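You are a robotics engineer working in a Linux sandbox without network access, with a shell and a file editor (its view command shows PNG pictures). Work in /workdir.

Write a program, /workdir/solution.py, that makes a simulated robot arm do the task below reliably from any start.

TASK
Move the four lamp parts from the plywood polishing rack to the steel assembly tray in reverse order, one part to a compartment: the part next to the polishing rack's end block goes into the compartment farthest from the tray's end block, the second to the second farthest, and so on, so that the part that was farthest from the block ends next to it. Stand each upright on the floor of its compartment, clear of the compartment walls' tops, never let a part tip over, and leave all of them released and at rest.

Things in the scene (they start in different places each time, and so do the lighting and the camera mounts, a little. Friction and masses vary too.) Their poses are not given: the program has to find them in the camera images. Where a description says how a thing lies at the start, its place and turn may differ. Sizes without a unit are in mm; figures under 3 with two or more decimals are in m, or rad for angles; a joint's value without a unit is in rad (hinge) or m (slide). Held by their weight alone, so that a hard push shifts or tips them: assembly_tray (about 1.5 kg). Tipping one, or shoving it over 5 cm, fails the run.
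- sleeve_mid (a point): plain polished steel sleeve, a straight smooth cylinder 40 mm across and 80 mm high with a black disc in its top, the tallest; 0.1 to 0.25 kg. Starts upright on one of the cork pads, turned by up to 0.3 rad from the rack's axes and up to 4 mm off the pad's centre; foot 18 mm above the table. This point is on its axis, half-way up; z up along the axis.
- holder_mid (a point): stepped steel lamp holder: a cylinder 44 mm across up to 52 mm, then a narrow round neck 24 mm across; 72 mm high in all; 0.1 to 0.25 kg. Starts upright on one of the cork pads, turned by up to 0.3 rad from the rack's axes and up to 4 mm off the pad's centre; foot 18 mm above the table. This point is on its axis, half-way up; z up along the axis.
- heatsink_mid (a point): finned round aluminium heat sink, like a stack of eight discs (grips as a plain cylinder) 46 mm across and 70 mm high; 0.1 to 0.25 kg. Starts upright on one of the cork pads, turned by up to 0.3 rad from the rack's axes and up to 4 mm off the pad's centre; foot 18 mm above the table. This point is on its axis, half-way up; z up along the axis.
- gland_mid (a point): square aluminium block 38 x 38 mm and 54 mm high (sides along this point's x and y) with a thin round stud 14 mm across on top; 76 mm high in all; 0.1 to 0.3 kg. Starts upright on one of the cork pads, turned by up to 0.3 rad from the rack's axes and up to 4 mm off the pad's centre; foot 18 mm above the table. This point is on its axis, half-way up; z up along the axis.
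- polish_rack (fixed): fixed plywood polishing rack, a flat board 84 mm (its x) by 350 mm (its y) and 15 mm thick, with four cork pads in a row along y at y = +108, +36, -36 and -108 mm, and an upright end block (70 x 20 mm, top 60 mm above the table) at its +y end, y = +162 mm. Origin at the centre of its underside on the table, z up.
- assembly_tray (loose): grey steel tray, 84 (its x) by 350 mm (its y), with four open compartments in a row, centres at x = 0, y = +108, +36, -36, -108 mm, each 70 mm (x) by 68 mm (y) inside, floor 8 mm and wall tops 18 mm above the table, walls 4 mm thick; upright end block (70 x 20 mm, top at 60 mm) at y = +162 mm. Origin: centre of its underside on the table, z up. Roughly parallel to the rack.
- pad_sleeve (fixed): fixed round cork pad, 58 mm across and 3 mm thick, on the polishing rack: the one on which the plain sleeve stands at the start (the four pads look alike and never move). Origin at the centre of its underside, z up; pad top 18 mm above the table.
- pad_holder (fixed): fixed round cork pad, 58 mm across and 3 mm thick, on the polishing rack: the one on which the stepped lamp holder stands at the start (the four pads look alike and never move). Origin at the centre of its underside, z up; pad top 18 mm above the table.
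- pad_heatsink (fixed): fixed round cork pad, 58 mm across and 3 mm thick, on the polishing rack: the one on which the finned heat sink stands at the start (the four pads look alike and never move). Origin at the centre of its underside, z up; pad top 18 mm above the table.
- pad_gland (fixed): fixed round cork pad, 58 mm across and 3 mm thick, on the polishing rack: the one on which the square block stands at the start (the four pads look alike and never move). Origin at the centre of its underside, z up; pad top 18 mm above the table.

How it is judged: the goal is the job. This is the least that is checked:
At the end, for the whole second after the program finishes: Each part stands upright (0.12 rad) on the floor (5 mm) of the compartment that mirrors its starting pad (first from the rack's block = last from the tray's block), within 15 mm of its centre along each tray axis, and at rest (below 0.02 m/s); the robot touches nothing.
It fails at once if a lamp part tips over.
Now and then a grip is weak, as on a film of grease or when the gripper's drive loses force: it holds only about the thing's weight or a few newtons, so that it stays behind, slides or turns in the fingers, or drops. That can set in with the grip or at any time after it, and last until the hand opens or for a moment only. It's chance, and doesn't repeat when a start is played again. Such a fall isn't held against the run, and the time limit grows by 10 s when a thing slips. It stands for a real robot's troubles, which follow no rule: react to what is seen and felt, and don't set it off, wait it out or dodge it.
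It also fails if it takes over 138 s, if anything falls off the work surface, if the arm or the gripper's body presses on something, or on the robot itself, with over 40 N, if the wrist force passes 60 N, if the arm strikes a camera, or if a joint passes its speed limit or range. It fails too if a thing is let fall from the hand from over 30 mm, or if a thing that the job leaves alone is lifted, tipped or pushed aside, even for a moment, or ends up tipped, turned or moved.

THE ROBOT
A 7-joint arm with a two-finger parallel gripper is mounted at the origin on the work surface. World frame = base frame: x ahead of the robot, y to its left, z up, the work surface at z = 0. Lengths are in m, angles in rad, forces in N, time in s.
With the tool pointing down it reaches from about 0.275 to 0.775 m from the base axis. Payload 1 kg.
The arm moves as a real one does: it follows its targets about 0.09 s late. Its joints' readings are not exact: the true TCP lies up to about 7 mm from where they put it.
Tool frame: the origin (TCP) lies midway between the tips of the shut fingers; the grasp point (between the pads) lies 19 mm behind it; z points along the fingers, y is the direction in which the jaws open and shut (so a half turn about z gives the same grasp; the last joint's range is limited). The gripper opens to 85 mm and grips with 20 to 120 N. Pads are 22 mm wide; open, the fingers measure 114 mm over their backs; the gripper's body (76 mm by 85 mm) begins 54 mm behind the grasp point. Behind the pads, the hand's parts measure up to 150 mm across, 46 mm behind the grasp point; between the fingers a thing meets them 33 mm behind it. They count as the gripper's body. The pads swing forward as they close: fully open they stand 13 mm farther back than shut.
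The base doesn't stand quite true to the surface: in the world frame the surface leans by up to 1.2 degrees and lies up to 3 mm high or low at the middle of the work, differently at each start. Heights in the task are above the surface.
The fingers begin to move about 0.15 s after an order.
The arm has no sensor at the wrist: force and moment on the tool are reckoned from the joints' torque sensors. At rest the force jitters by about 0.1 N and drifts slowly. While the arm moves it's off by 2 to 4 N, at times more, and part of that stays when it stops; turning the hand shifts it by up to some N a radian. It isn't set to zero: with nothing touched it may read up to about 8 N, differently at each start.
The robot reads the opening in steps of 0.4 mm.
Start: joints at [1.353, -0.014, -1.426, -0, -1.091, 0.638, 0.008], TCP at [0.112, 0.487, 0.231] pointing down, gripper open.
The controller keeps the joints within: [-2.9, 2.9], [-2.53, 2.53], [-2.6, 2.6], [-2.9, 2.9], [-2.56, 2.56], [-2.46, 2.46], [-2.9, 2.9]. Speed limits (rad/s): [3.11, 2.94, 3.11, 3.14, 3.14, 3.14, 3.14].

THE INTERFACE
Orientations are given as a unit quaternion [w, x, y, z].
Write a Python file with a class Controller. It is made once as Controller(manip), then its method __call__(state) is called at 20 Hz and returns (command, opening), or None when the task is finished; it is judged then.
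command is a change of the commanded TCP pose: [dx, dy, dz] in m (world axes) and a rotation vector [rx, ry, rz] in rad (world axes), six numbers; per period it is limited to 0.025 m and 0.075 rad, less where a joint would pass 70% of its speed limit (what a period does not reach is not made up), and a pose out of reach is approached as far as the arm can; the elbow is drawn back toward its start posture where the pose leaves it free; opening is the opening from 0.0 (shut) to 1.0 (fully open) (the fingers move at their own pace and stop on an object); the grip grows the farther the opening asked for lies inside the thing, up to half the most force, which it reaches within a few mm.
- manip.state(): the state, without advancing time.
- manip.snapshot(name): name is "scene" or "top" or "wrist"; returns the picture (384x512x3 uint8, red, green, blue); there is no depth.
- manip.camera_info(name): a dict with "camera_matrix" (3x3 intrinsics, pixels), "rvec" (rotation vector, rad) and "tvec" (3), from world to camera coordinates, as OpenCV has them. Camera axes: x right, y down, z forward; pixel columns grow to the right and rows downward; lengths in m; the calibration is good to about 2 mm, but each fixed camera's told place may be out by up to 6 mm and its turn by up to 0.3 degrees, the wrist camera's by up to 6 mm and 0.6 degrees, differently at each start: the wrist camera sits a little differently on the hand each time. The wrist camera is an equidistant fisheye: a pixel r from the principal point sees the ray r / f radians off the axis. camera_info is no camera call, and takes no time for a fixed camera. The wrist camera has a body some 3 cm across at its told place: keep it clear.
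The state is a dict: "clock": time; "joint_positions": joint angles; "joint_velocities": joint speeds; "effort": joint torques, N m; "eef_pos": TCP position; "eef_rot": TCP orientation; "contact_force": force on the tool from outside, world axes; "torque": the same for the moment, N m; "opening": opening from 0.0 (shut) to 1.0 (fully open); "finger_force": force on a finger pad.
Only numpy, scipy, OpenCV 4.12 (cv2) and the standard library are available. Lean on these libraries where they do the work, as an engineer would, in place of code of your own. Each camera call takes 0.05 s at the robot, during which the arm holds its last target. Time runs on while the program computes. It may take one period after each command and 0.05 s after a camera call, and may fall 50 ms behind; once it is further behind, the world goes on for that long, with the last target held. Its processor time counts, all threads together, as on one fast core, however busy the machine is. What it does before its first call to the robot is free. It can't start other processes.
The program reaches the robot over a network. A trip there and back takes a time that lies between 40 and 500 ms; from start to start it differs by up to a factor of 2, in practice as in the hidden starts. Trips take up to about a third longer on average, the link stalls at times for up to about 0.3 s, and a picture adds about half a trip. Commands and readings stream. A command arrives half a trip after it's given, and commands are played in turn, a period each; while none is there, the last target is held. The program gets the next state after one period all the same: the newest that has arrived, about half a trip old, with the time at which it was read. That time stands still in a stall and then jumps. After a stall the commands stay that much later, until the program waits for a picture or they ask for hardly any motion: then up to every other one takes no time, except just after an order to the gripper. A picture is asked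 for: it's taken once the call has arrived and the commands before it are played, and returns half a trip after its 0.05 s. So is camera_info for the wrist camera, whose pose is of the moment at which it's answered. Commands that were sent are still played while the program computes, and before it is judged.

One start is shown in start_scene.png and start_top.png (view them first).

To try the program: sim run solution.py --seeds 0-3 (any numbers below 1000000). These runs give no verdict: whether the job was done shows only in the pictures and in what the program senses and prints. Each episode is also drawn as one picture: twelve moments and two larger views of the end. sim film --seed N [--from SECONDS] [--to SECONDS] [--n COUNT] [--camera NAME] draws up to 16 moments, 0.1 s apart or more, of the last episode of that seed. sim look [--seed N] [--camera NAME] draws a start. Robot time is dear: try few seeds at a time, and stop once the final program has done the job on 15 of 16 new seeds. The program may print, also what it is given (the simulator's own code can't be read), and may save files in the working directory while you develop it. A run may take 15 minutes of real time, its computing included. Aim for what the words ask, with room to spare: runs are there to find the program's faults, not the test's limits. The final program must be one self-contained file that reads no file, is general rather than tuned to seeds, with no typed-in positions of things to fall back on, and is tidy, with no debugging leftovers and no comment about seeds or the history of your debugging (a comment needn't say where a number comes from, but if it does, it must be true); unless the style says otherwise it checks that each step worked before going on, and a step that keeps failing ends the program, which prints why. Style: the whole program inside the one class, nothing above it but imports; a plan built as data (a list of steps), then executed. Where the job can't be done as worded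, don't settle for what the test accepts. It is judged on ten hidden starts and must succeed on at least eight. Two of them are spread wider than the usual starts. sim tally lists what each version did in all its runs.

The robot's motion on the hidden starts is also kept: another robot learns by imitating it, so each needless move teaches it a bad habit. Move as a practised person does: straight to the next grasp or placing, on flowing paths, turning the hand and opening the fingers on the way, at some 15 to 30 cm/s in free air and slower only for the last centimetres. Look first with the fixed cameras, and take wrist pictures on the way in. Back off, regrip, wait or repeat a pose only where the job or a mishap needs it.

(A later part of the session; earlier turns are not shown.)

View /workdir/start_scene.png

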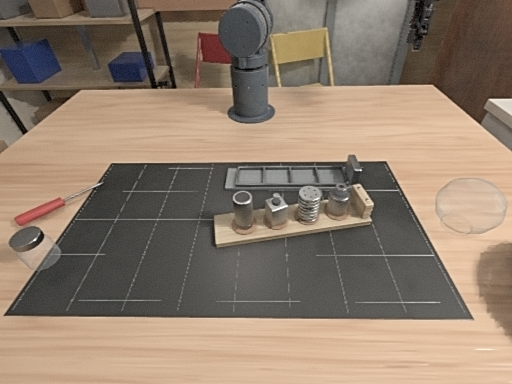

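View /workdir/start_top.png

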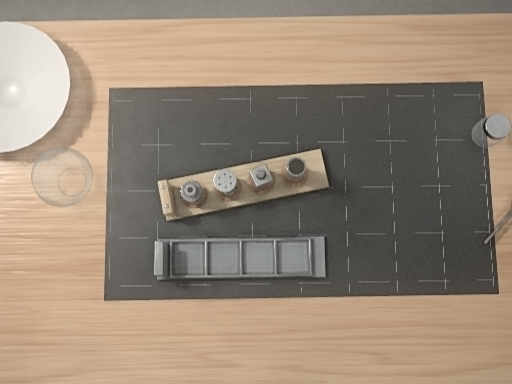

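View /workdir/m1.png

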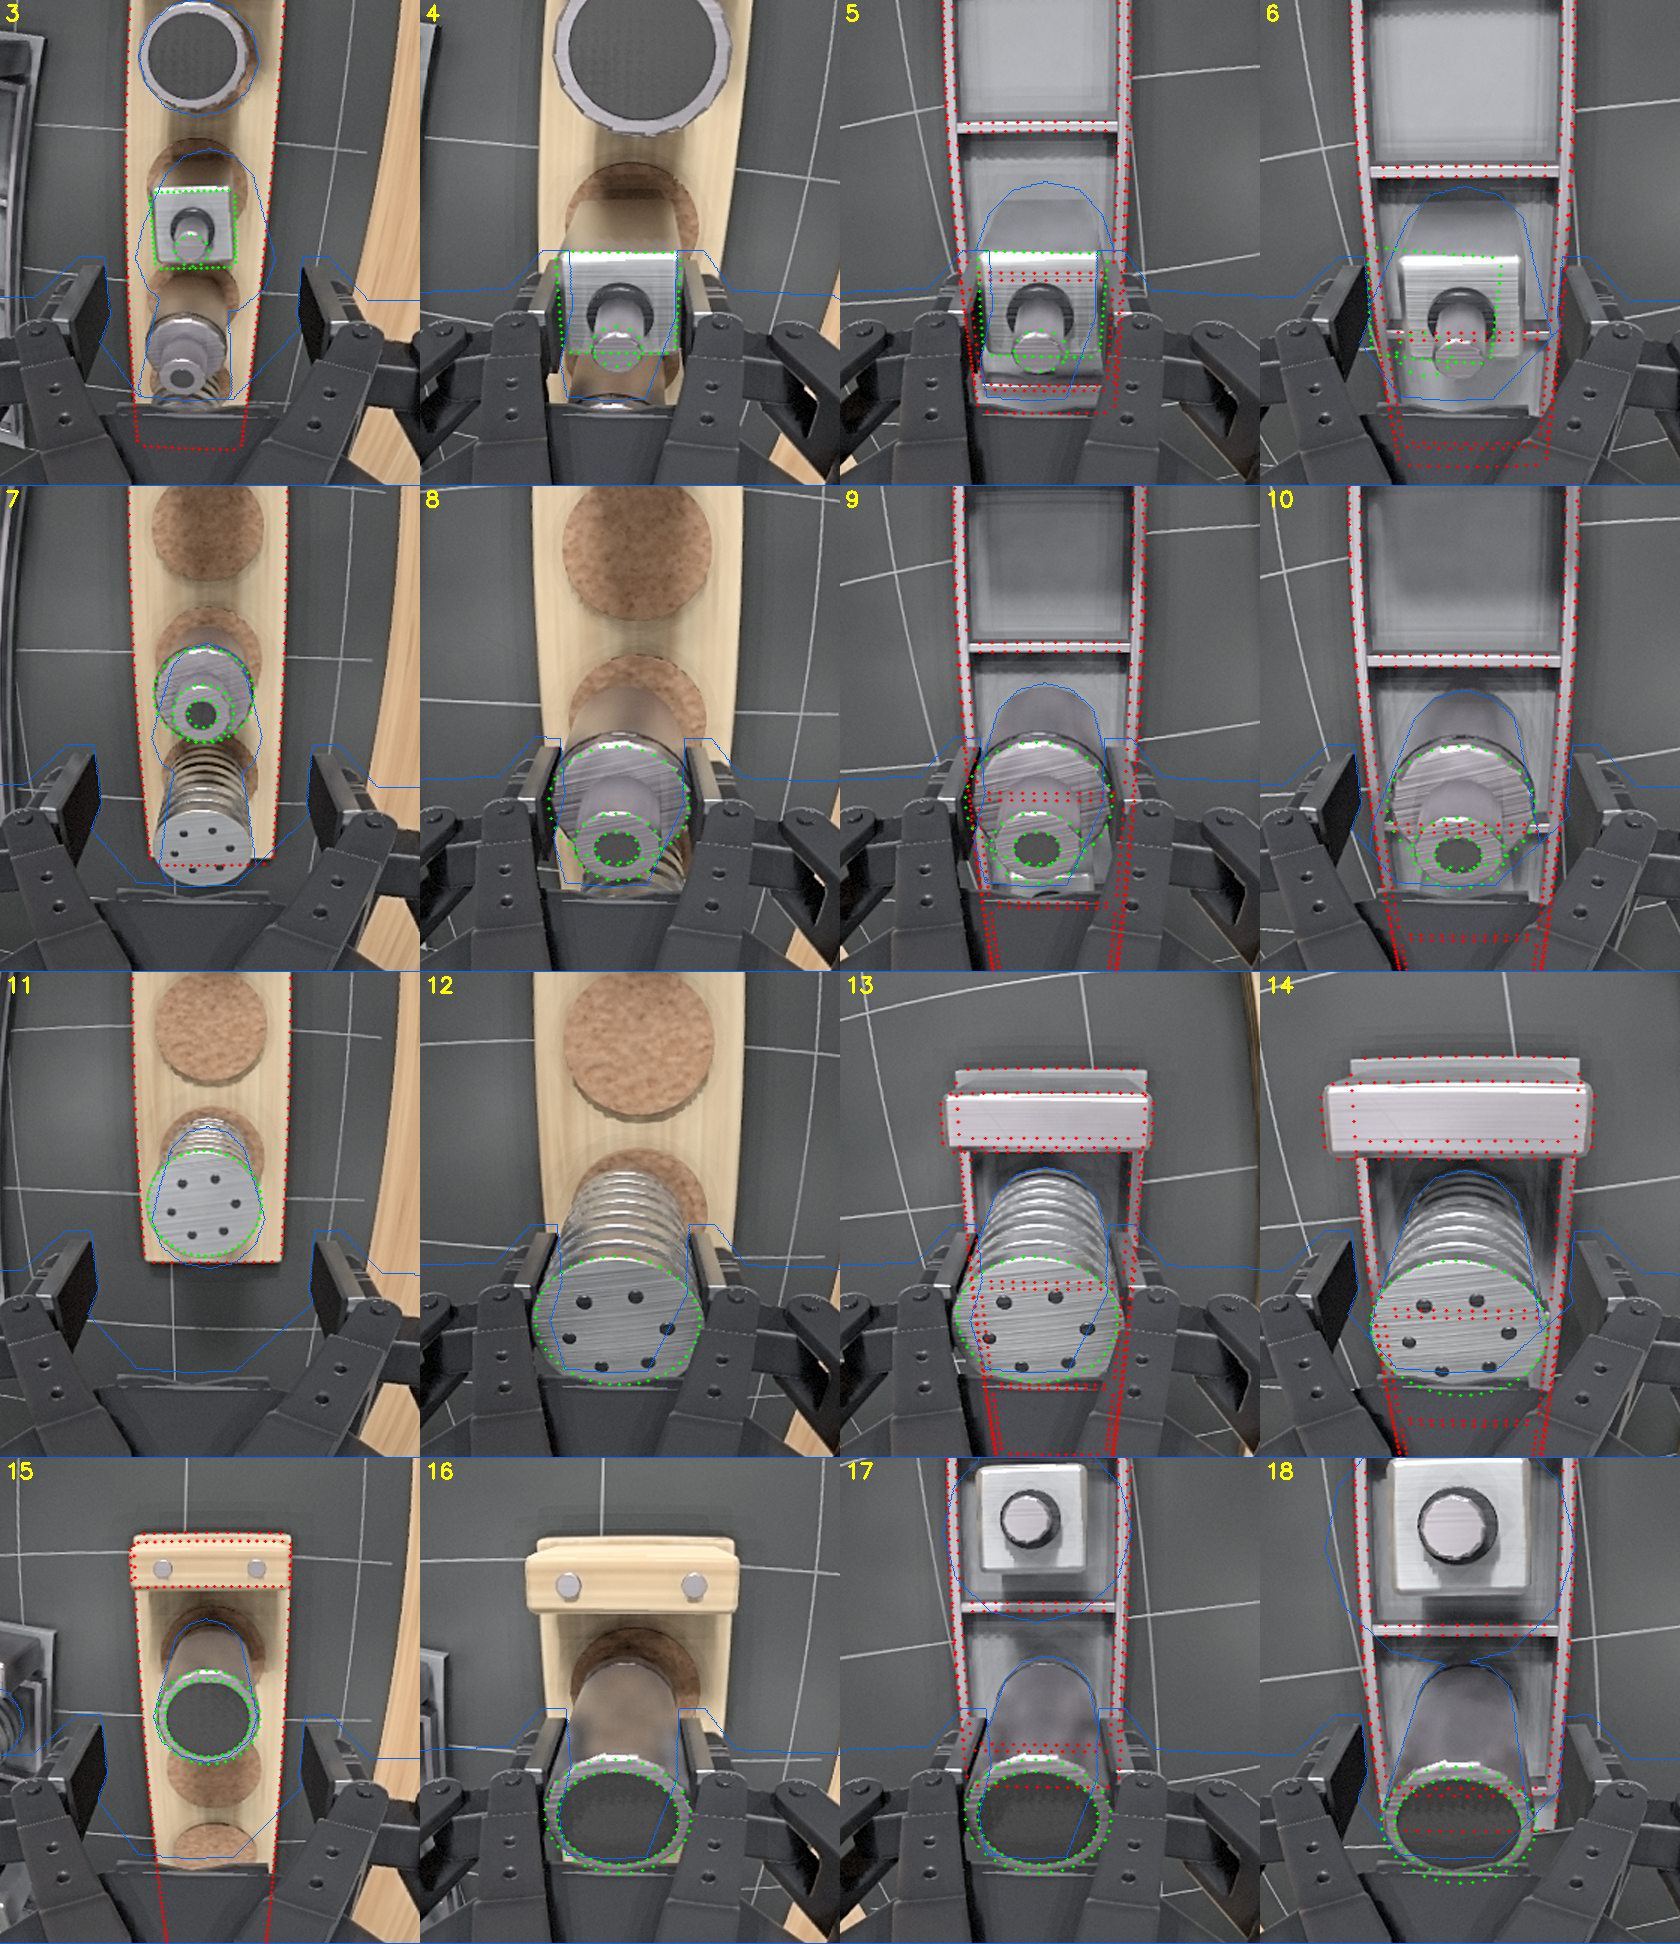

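```bash
cd /workdir; python3 show.py 3 l 4.0 10.2; python3 show.py 3 l 15.3 17.2
```

View /workdir/pics/film_17_3.png

```text
4.01 approach  [684.8  67.6 111.1] [-0.1 -0.7  5.8] [1.  1.8 0.2] 66.0 66.1 ff 0.0 cpu 0.000
4.06 approach  [684.8  67.6 111.1] [-0.7 -0.8  2.9] [0.3 1.7 0.5] 66.0 66.1 ff 0.0 cpu 0.000
4.11 approach  [684.8  67.6 111.1] [-0.8 -0.8  1.6] [-0.2  1.5  1.2] 66.0 66.1 ff 0.0 cpu 0.000
4.16 grasp     [684.6  67.6 110.7] [-0.3 -0.7  1.9] [-0.1  1.4  1.5] 66.0 66.1 ff 0.0 cpu 0.034
4.33 grasp     [684.1  67.4 109.8] [ 0.5 -0.1  2.7] [-0.5  1.4  1.3] 66.0 66.1 ff 0.0 cpu 0.000
4.38 grasp     [683.2  67.  107.6] [1.4 0.3 4.6] [-0.6  1.2  1.6] 66.0 66.1 ff 0.0 cpu 0.000
4.42 grasp     [681.9  66.6 104.1] [2.8 0.8 7.9] [-0.9  1.3  1.5] 66.0 66.1 ff 0.0 cpu 0.000
4.47 grasp     [680.6  66.1  98.7] [ 4.6  1.3 13. ] [-0.9  1.3  2.5] 66.0 66.1 ff 0.0 cpu 0.000
4.53 grasp     [679.4  65.7  91.7] [ 5.7  1.7 18.3] [-0.5  0.9  3.3] 66.0 66.1 ff 0.0 cpu 0.000
4.58 grasp     [678.6  65.3  83.2] [ 5.6  1.9 23. ] [-0.5  1.1  2.7] 66.0 66.1 ff 0.0 cpu 0.000
4.62 grasp     [678.1  65.2  74.2] [ 4.2  1.9 26.4] [0.1 2.4 2.8] 66.0 66.1 ff 0.0 cpu 0.000
4.67 grasp     [677.9  65.1  65.8] [ 2.3  1.8 27.9] [-0.8  1.8  1.5] 66.0 66.1 ff 0.0 cpu 0.000
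4.72 grasp     [677.9  65.1  58.8] [ 0.9  1.6 27.8] [-0.8  1.6  1.9] 66.0 66.1 ff 0.0 cpu 0.000
4.78 grasp     [677.9  65.1  53.4] [ 0.2  1.5 26. ] [-1.3  1.7  1.2] 66.0 66.1 ff 0.0 cpu 0.000
4.83 grasp     [677.9  65.1  49.4] [-0.2  1.4 22.4] [-1.2  2.9  2.7] 66.0 66.1 ff 0.0 cpu 0.000
4.88 grasp     [677.9  65.1  46.2] [-0.4  1.2 17.8] [-0.4  2.4  1.7] 66.0 66.1 ff 0.0 cpu 0.000
4.92 grasp     [677.9  65.1  43.7] [-0.8  1.  13.3] [-0.4  1.1  0.9] 66.0 66.1 ff 0.0 cpu 0.000
4.97 grasp     [677.9  65.1  41.7] [-0.9  0.9  9.7] [-1.5  1.5  0.1] 66.0 66.1 ff 0.0 cpu 0.000
5.03 grasp     [677.9  65.1  40.7] [-0.8  0.8  6.8] [-0.4  0.9 -0.1] 66.0 66.1 ff 0.0 cpu 0.000
5.08 grasp     [677.9  65.1  40.3] [-0.4  0.7  4.5] [0.9 0.7 0.3] 66.0 66.1 ff 0.0 cpu 0.000
5.12 grasp     [677.9  65.1  40.3] [-0.1  0.6  2.7] [0.8 0.8 0.6] 26.0 66.1 ff 0.0 cpu 0.000
5.17 grasp     [677.9  65.1  40.3] [0.1 0.6 1.6] [ 0.7  1.  -0.2] 26.0 66.1 ff 0.0 cpu 0.000
5.22 grasp     [677.9  65.1  40.3] [0.2 0.6 1. ] [ 0.6  1.3 -0.1] 26.0 66.1 ff 0.0 cpu 0.000
5.28 grasp     [677.9  65.1  40.3] [0.3 0.5 0.9] [0.5 1.5 0. ] 26.0 66.1 ff 0.0 cpu 0.000
5.33 grasp     [677.9  65.1  40.3] [0.4 0.5 0.9] [ 0.7  1.4 -0.1] 26.0 65.4 ff 0.0 cpu 0.000
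5.38 grasp     [677.9  65.1  40.3] [0.4 0.5 0.9] [ 0.5  1.3 -0.3] 26.0 59.0 ff 0.0 cpu 0.000
5.42 grasp     [677.9  65.1  40.3] [0.5 0.5 0.9] [ 0.5  1.4 -0.1] 26.0 51.9 ff 0.0 cpu 0.000
5.47 grasp     [677.9  65.1  40.3] [0.5 0.5 0.9] [ 0.6  1.3 -0.1] 26.0 44.4 ff 0.0 cpu 0.000
5.53 grasp     [677.9  65.1  40.3] [0.7 0.5 1.1] [-2.7  0.3 28.2] 26.0 37.0 ff 45.7 cpu 0.000
5.58 lift      [677.9  65.1  40.7] [0.9 0.5 0.8] [-1.3  0.8 20.1] 26.0 37.0 ff 63.7 cpu 0.001
5.62 lift      [677.9  65.1  41.7] [ 0.9  0.5 -0.2] [-1.1  1.3 17.3] 26.0 37.0 ff 63.5 cpu 0.000
5.67 lift      [677.9  65.1  43.8] [ 0.9  0.5 -2.3] [-1.   1.2 17.4] 26.0 37.0 ff 63.5 cpu 0.000
5.72 lift      [677.9  65.1  46.9] [ 0.9  0.5 -5.5] [-1.   1.1 17.5] 26.0 37.0 ff 63.5 cpu 0.000
5.78 lift      [677.9  65.1  50.8] [ 0.9  0.5 -9.3] [-1.   1.3 17.4] 26.0 37.0 ff 63.5 cpu 0.000
5.83 lift      [677.9  65.1  53.9] [  0.9   0.5 -12.4] [-1.2  1.4 16.6] 26.0 37.0 ff 63.5 cpu 0.000
5.88 lift      [677.9  65.1  56. ] [  0.8   0.5 -14.5] [3.  1.9 0.8] 26.0 37.0 ff 61.5 cpu 0.000
5.92 lift      [677.9  65.1  57. ] [ -0.4   0.4 -15.2] [ 1.3  1.6 -3.5] 26.0 37.0 ff 61.1 cpu 0.000
5.97 lift      [677.9  65.1  57.4] [ -2.9   0.1 -13.8] [ 1.3  1.3 -4. ] 26.0 37.0 ff 61.1 cpu 0.000
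6.03 carry     [677.5  65.1  57.4] [ -2.7   0.1 -10.7] [ 0.6  2.3 -3.8] 26.0 37.0 ff 61.1 cpu 0.008
6.20 carry     [676.3  65.   57.4] [ 1.9  0.6 -1.1] [ 1.2  2.5 -2.1] 26.0 37.0 ff 61.1 cpu 0.000
6.25 carry     [673.8  64.8  57.4] [ 4.4  0.7 -0.6] [ 0.9  2.3 -2.2] 26.0 37.0 ff 61.1 cpu 0.000
6.30 carry     [669.8  64.4  57.4] [ 8.3  1.2 -0.1] [ 1.4  2.1 -2.4] 26.0 37.0 ff 61.1 cpu 0.000
6.35 carry     [664.   63.3  57.4] [13.8  2.2  1.1] [ 1.7  2.6 -2.6] 26.0 37.0 ff 61.1 cpu 0.000
6.40 carry     [656.6  61.3  57.4] [20.   4.1  2.4] [ 2.   2.6 -1.9] 26.0 37.0 ff 61.1 cpu 0.000
6.45 carry     [648.   57.9  57.4] [26.3  7.2  3. ] [ 2.9  2.4 -0.9] 26.0 37.0 ff 61.1 cpu 0.000
6.50 carry     [638.3  52.7  57.4] [31.3 11.8  2.8] [ 3.1  2.9 -0.6] 26.0 37.0 ff 61.1 cpu 0.000
6.55 carry     [628.3  45.6  57.4] [34.3 17.5  2.4] [ 2.3  3.1 -0.2] 26.0 37.0 ff 61.1 cpu 0.000
6.60 carry     [618.5  37.   57.4] [35.7 23.6  2.1] [3.  3.6 0.2] 26.0 37.0 ff 61.1 cpu 0.000
6.65 carry     [608.8  27.9  57.4] [36.1 28.6  1.9] [2.4 3.9 0.7] 26.0 37.0 ff 61.1 cpu 0.000
6.70 carry     [599.1  18.8  57.4] [35.7 31.8  2. ] [ 1.9  2.9 -0.1] 26.0 37.0 ff 61.1 cpu 0.000
6.75 carry     [589.4   9.8  57.4] [35.1 33.1  2.1] [ 1.7  2.4 -0.4] 26.0 37.0 ff 61.1 cpu 0.000
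6.80 carry     [579.7   0.7  57.4] [34.8 33.3  2.3] [ 0.5  1.6 -1.8] 26.0 37.0 ff 61.1 cpu 0.000
6.85 carry     [570.   -8.3  57.4] [34.8 33.   2.5] [-0.3  1.1 -2. ] 26.0 37.0 ff 61.1 cpu 0.000
6.90 carry     [560.3 -17.4  57.4] [34.9 32.7  2.6] [ 0.9  1.8 -1.8] 26.0 37.0 ff 61.1 cpu 0.000
6.95 carry     [550.7 -26.3  57.4] [34.8 32.3  2.7] [ 0.5  0.6 -2.1] 26.0 37.0 ff 61.1 cpu 0.000
7.00 carry     [541.7 -34.7  57.4] [34.2 31.5  2.7] [ 0.6  0.3 -0.1] 26.0 37.0 ff 61.1 cpu 0.000
7.05 carry     [533.7 -42.2  57.4] [32.5 29.9  2.7] [ 1.5 -0.4 -1.2] 26.0 37.0 ff 61.1 cpu 0.000
7.10 carry     [526.9 -48.5  57.4] [29.7 27.3  2.7] [ 1.  -1.4 -1.5] 26.0 37.0 ff 61.1 cpu 0.000
7.15 carry     [521.3 -53.7  57.4] [25.9 23.8  2.7] [ 1.9 -0.2 -2.4] 26.0 37.0 ff 61.1 cpu 0.000
7.20 carry     [517.  -57.7  57.4] [21.5 19.8  2.7] [ 2.6  0.2 -1. ] 26.0 37.0 ff 61.1 cpu 0.000
7.25 carry     [514.  -60.5  57.4] [16.8 15.5  2.7] [ 2.5 -0.5 -1.4] 26.0 37.0 ff 61.1 cpu 0.000
7.30 carry     [512.2 -62.3  57.4] [12.3 11.3  2.8] [ 0.8 -0.2 -2.4] 26.0 37.0 ff 61.1 cpu 0.000
7.35 carry     [511.3 -63.   57.4] [8.3 7.4 2.9] [ 0.7 -0.3 -2.3] 26.0 37.0 ff 61.1 cpu 0.000
7.40 carry     [511.  -63.3  57.4] [5.1 4.3 2.8] [ 0.5  0.  -2. ] 26.0 37.0 ff 61.1 cpu 0.000
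7.45 carry     [511.  -63.3  57.4] [2.8 2.  2.5] [-0.2  0.  -2.4] 26.0 37.0 ff 61.1 cpu 0.000
7.50 carry     [511.  -63.3  57.4] [1.5 0.9 2.2] [ 0.7 -0.3 -2.6] 26.0 37.0 ff 61.1 cpu 0.000
7.55 carry     [511.  -63.3  57.4] [1.  0.5 1.8] [ 0.9 -0.1 -2.6] 26.0 37.0 ff 61.1 cpu 0.000
7.60 set_down  [511.  -62.9  57.3] [1.  0.1 1.8] [ 1.3 -0.2 -2.2] 26.0 37.0 ff 61.1 cpu 0.042
7.78 set_down  [510.8 -61.9  56.8] [ 1.2 -1.   2.3] [ 1.2 -0.1 -2.4] 26.0 37.0 ff 61.1 cpu 0.000
7.83 set_down  [510.6 -59.7  55.7] [ 1.4 -3.2  3.3] [ 1.3 -0.  -2.2] 26.0 37.0 ff 61.1 cpu 0.000
7.88 set_down  [510.2 -56.8  53.3] [ 1.5 -6.   5.4] [ 1.5 -0.1 -2.1] 26.0 37.0 ff 61.1 cpu 0.000
7.92 set_down  [509.9 -54.1  49.4] [ 1.4 -8.6  8.7] [ 1.5 -1.  -1.7] 26.0 37.0 ff 61.1 cpu 0.000
7.97 set_down  [509.7 -52.4  45.1] [ 1.1 -9.3 12. ] [ 1.6 -1.  -1.8] 26.0 37.0 ff 61.1 cpu 0.000
8.03 set_down  [509.6 -51.7  41.4] [ 0.6 -7.8 14. ] [ 1.2 -1.3 -0.5] 26.0 37.0 ff 61.1 cpu 0.000
8.07 set_down  [509.6 -51.4  38.7] [-0.  -5.1 14.4] [ 0.3 -1.2 -1.2] 26.0 37.0 ff 61.1 cpu 0.000
8.12 set_down  [509.6 -51.3  36.7] [ 0.2 -2.5 13.5] [-0.1 -1.1 -0.7] 26.0 37.0 ff 61.1 cpu 0.000
8.18 set_down  [509.6 -51.2  35.6] [ 0.4 -0.7 11. ] [ 0.8 -1.4 -1.9] 26.0 37.0 ff 61.1 cpu 0.000
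8.22 set_down  [509.6 -51.2  35.1] [-0.   0.2  7.7] [ 0.7 -0.9 -2.4] 26.0 37.0 ff 61.1 cpu 0.000
8.28 set_down  [509.6 -51.2  35.1] [-0.6  0.5  4.4] [ 0.8 -0.5 -2.1] 26.0 37.0 ff 61.1 cpu 0.000
8.32 set_down  [509.6 -51.2  35.1] [-0.8  0.6  2.1] [ 0.8 -1.  -2.1] 26.0 37.0 ff 61.1 cpu 0.000
8.38 set_down  [509.6 -51.2  34.4] [-0.8  0.6  1.5] [ 1.1 -1.  -1.9] 26.0 37.0 ff 61.1 cpu 0.000
8.43 set_down  [509.6 -51.2  33.7] [-0.7  0.5  1.8] [ 1.1 -1.3 -1.6] 26.0 37.0 ff 61.1 cpu 0.000
8.47 set_down  [509.6 -51.2  33. ] [-0.5  0.5  2.5] [ 0.6 -1.1 -1.5] 26.0 37.0 ff 61.1 cpu 0.000
8.53 set_down  [509.6 -51.2  32.3] [-0.1  0.5  3.2] [ 0.6 -0.9 -1.7] 26.0 37.0 ff 61.1 cpu 0.000
8.57 set_down  [509.6 -51.2  31.6] [0.4 0.4 3.7] [ 0.9 -0.7 -2.1] 26.0 37.0 ff 61.1 cpu 0.000
8.62 set_down  [509.6 -51.2  30.9] [0.8 0.4 3.9] [ 0.8 -0.5 -2. ] 26.0 37.0 ff 61.1 cpu 0.000
8.68 set_down  [509.6 -51.2  30.2] [0.8 0.4 3.9] [ 0.8 -0.4 -1.9] 26.0 37.0 ff 61.1 cpu 0.000
8.72 set_down  [509.6 -51.2  29.5] [0.6 0.4 3.7] [ 0.8 -0.1 -1.7] 26.0 37.0 ff 61.1 cpu 0.000
8.78 set_down  [509.6 -51.2  28.8] [0.4 0.4 3.4] [ 0.8  0.2 -2. ] 26.0 37.0 ff 61.1 cpu 0.000
8.82 set_down  [509.6 -51.2  28.1] [0.2 0.5 3.2] [ 0.8  0.2 -1.9] 26.0 37.0 ff 61.1 cpu 0.000
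8.88 set_down  [509.6 -51.2  27.4] [0.1 0.5 3.1] [ 0.8  0.1 -1.8] 26.0 37.0 ff 61.1 cpu 0.000
8.93 set_down  [509.6 -51.2  26.7] [0.1 0.5 3. ] [ 0.7  0.3 -1.9] 26.0 37.0 ff 61.1 cpu 0.000
8.97 set_down  [509.6 -51.2  26. ] [0.1 0.5 3. ] [ 1.2  0.6 -1.7] 26.0 37.0 ff 61.1 cpu 0.000
9.03 release   [509.6 -51.2  26. ] [0.1 0.4 2.7] [-3.5 -1.4 19.6] 66.0 37.0 ff 63.7 cpu 0.000
9.07 release   [509.6 -51.2  26. ] [0.2 0.4 2.7] [-4.1 -1.  19.8] 66.0 37.0 ff 63.8 cpu 0.000
9.12 release   [509.6 -51.2  26. ] [0.4 0.4 2.8] [-3.1  0.4 16.8] 66.0 37.0 ff 63.6 cpu 0.000
9.18 release   [509.6 -51.2  26. ] [0.6 0.4 2.7] [-4.   0.5 20. ] 66.0 37.0 ff 63.5 cpu 0.000
9.22 release   [509.6 -51.2  26. ] [0.7 0.4 2.7] [1.2 0.7 4.1] 66.0 37.3 ff 34.7 cpu 0.000
9.28 release   [509.6 -51.2  26. ] [1.3 0.4 2.1] [0.9 0.2 0.3] 66.0 43.7 ff 0.0 cpu 0.000
9.32 release   [509.6 -51.2  26. ] [1.  0.4 1.5] [0.6 0.6 0.3] 66.0 50.1 ff 0.0 cpu 0.000
9.38 release   [509.6 -51.2  26. ] [0.5 0.4 0.8] [ 0.3  0.5 -0.4] 66.0 58.6 ff 0.0 cpu 0.000
9.43 release   [509.6 -51.2  26. ] [0.2 0.5 0.5] [ 0.5  0.4 -0.1] 66.0 65.0 ff 0.0 cpu 0.000
9.47 release   [509.6 -51.2  26. ] [0.2 0.5 0.4] [ 0.5  0.4 -0.2] 66.0 66.1 ff 0.0 cpu 0.000
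9.53 approach  [509.6 -51.2  26.4] [0.2 0.5 0. ] [ 0.5  0.4 -0.2] 66.0 66.1 ff 0.0 cpu 0.082
9.78 approach  [509.6 -51.2  27.6] [ 0.2  0.5 -1.1] [ 0.6  0.4 -0.1] 66.0 66.1 ff 0.0 cpu 0.000
9.83 approach  [509.6 -51.2  30.1] [ 0.2  0.5 -3.6] [ 0.5  0.4 -0.1] 66.0 66.1 ff 0.0 cpu 0.000
9.88 approach  [509.6 -51.2  34.1] [ 0.2  0.5 -7.7] [0.6 0.4 0. ] 66.0 66.1 ff 0.0 cpu 0.000
9.93 approach  [509.6 -51.2  39.9] [  0.2   0.5 -13.5] [ 0.5  0.3 -0. ] 66.0 66.1 ff 0.0 cpu 0.000
9.98 approach  [509.6 -51.2  47.4] [ -0.2   0.5 -20.9] [ 1.   0.3 -0.5] 66.0 66.1 ff 0.0 cpu 0.000
10.03 approach  [509.6 -51.2  56.6] [ -2.    0.7 -29.2] [ 1.4  1.1 -2. ] 66.0 66.1 ff 0.0 cpu 0.000
10.08 approach  [509.6 -51.2  67. ] [ -4.3   0.9 -36.5] [ 0.5  1.1 -3.6] 66.0 66.1 ff 0.0 cpu 0.000
10.13 approach  [509.6 -51.2  77.6] [ -5.1   1.  -40.6] [ 0.3  0.4 -2.6] 66.0 66.1 ff 0.0 cpu 0.001
10.18 approach  [510.1 -51.1  87.3] [ -4.8   0.8 -40.7] [ 1.  -0.1 -2. ] 66.0 66.1 ff 0.0 cpu 0.000
15.34 set_down  [519.9  20.1  34.6] [-1.1  1.3  2.5] [ 0.3  0.7 -0.4] 32.0 42.3 ff 60.9 cpu 0.000
15.39 set_down  [519.9  20.1  34.6] [-1.4  1.   0.5] [ 0.4  0.2 -0.4] 32.0 42.3 ff 60.9 cpu 0.000
15.44 set_down  [519.9  20.1  33.9] [-1.4  0.8  0.4] [ 0.5 -0.3 -0.8] 32.0 42.3 ff 60.9 cpu 0.000
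15.49 set_down  [519.9  20.1  33.2] [-1.   0.6  1.1] [ 0.7  0.  -0.5] 32.0 42.3 ff 60.9 cpu 0.000
15.54 set_down  [519.9  20.1  32.5] [-0.8  0.5  1.9] [ 0.6  0.  -0.6] 32.0 42.3 ff 60.9 cpu 0.000
15.59 set_down  [519.9  20.1  31.8] [-0.4  0.4  2.6] [ 0.2  0.  -0.7] 32.0 42.3 ff 60.9 cpu 0.000
15.64 set_down  [519.9  20.1  31.1] [0.2 0.4 3.3] [ 0.6  0.4 -0.4] 32.0 42.3 ff 60.9 cpu 0.000
15.69 set_down  [519.9  20.1  30.4] [0.7 0.4 3.9] [ 1.   0.4 -0.3] 32.0 42.3 ff 60.9 cpu 0.000
15.74 set_down  [519.9  20.1  29.7] [0.8 0.3 4. ] [ 1.5  0.3 -0.3] 32.0 42.3 ff 60.9 cpu 0.000
15.79 set_down  [519.9  20.1  29. ] [0.7 0.3 3.8] [1.8 0.1 0. ] 32.0 42.3 ff 60.9 cpu 0.000
15.84 set_down  [519.9  20.1  28.3] [0.4 0.3 3.5] [ 2.1 -0.2  0.3] 32.0 42.3 ff 60.9 cpu 0.000
15.89 set_down  [519.9  20.1  27.6] [0.2 0.2 3.3] [ 1.8 -0.4  0.2] 32.0 42.3 ff 60.9 cpu 0.000
15.93 set_down  [519.9  20.1  26.9] [0.1 0.2 3.3] [ 1.9 -0.3  0.8] 32.0 42.3 ff 60.9 cpu 0.000
15.99 set_down  [519.9  20.1  26.2] [0.  0.2 3. ] [ 2.  -0.6  0.8] 32.0 42.3 ff 60.9 cpu 0.000
16.04 set_down  [519.9  20.1  25.5] [0.1 0.2 3. ] [ 1.8 -0.7  0.4] 32.0 42.3 ff 60.9 cpu 0.000
16.09 set_down  [519.9  20.1  24.8] [0.1 0.2 3. ] [ 1.8 -0.7 -0.1] 32.0 42.3 ff 60.9 cpu 0.000
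16.14 set_down  [519.9  20.1  24.1] [0.1 0.2 3.1] [ 1.3 -0.9  0.4] 32.0 42.3 ff 60.9 cpu 0.000
16.19 set_down  [519.9  20.1  23.4] [0.1 0.2 3.1] [ 1.6 -0.9  0.6] 32.0 42.3 ff 60.9 cpu 0.000
16.24 set_down  [519.9  20.1  22.7] [0.1 0.2 3.1] [ 1.5 -0.6  0.8] 32.0 42.3 ff 60.9 cpu 0.000
16.29 set_down  [519.9  20.1  22. ] [0.1 0.2 3.1] [ 1.3 -0.6  0.9] 32.0 42.3 ff 60.9 cpu 0.000
16.34 release   [519.9  20.1  22. ] [0.1 0.2 2.9] [-3.2 -1.2 22.5] 72.0 42.3 ff 63.1 cpu 0.000
16.39 release   [519.9  20.1  22. ] [0.1 0.2 2.9] [-4.4 -1.  23.2] 72.0 42.3 ff 63.0 cpu 0.000
16.44 release   [519.9  20.1  22. ] [0.4 0.2 2.9] [-3.3 -0.9 20.6] 72.0 42.3 ff 63.1 cpu 0.000
16.49 release   [519.9  20.1  22. ] [0.6 0.2 2.9] [-4.6 -1.1 25.4] 72.0 42.3 ff 63.1 cpu 0.000
16.54 release   [519.9  20.1  22. ] [0.7 0.2 2.8] [ 1.2 -1.   6.9] 72.0 42.6 ff 36.5 cpu 0.000
16.59 release   [519.9  20.1  22. ] [1.3 0.2 2.1] [ 1.3 -0.2  2. ] 72.0 49.4 ff 0.0 cpu 0.000
16.64 release   [519.9  20.1  22. ] [0.9 0.2 1.4] [ 0.5 -0.2  2. ] 72.0 56.5 ff 0.0 cpu 0.000
16.69 release   [519.9  20.1  22. ] [0.4 0.2 0.8] [ 0.4 -0.6  1.4] 72.0 63.6 ff 0.0 cpu 0.000
16.74 release   [519.9  20.1  22. ] [0.2 0.2 0.5] [ 0.5 -0.7  1.7] 72.0 70.7 ff 0.0 cpu 0.000
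16.79 release   [519.9  20.1  22. ] [0.1 0.2 0.4] [ 0.4 -0.7  1.6] 72.0 72.1 ff 0.0 cpu 0.000
16.84 approach  [519.9  20.1  22.4] [ 0.1  0.2 -0. ] [ 0.5 -0.7  1.5] 72.0 72.1 ff 0.0 cpu 0.041
17.02 approach  [519.9  20.1  23.6] [ 0.1  0.2 -1.2] [ 0.4 -0.6  1.7] 72.0 72.1 ff 0.0 cpu 0.000
17.07 approach  [519.9  20.1  26.2] [ 0.1  0.2 -3.8] [ 0.4 -0.6  1.6] 72.0 72.1 ff 0.0 cpu 0.000
17.12 approach  [519.9  20.1  30.3] [ 0.1  0.2 -8. ] [ 0.5 -0.7  1.5] 72.0 72.1 ff 0.0 cpu 0.001
17.17 approach  [519.9  20.1  36.4] [  0.1   0.2 -14. ] [ 0.5 -0.7  1.6] 72.0 72.1 ff 0.0 cpu 0.000
```

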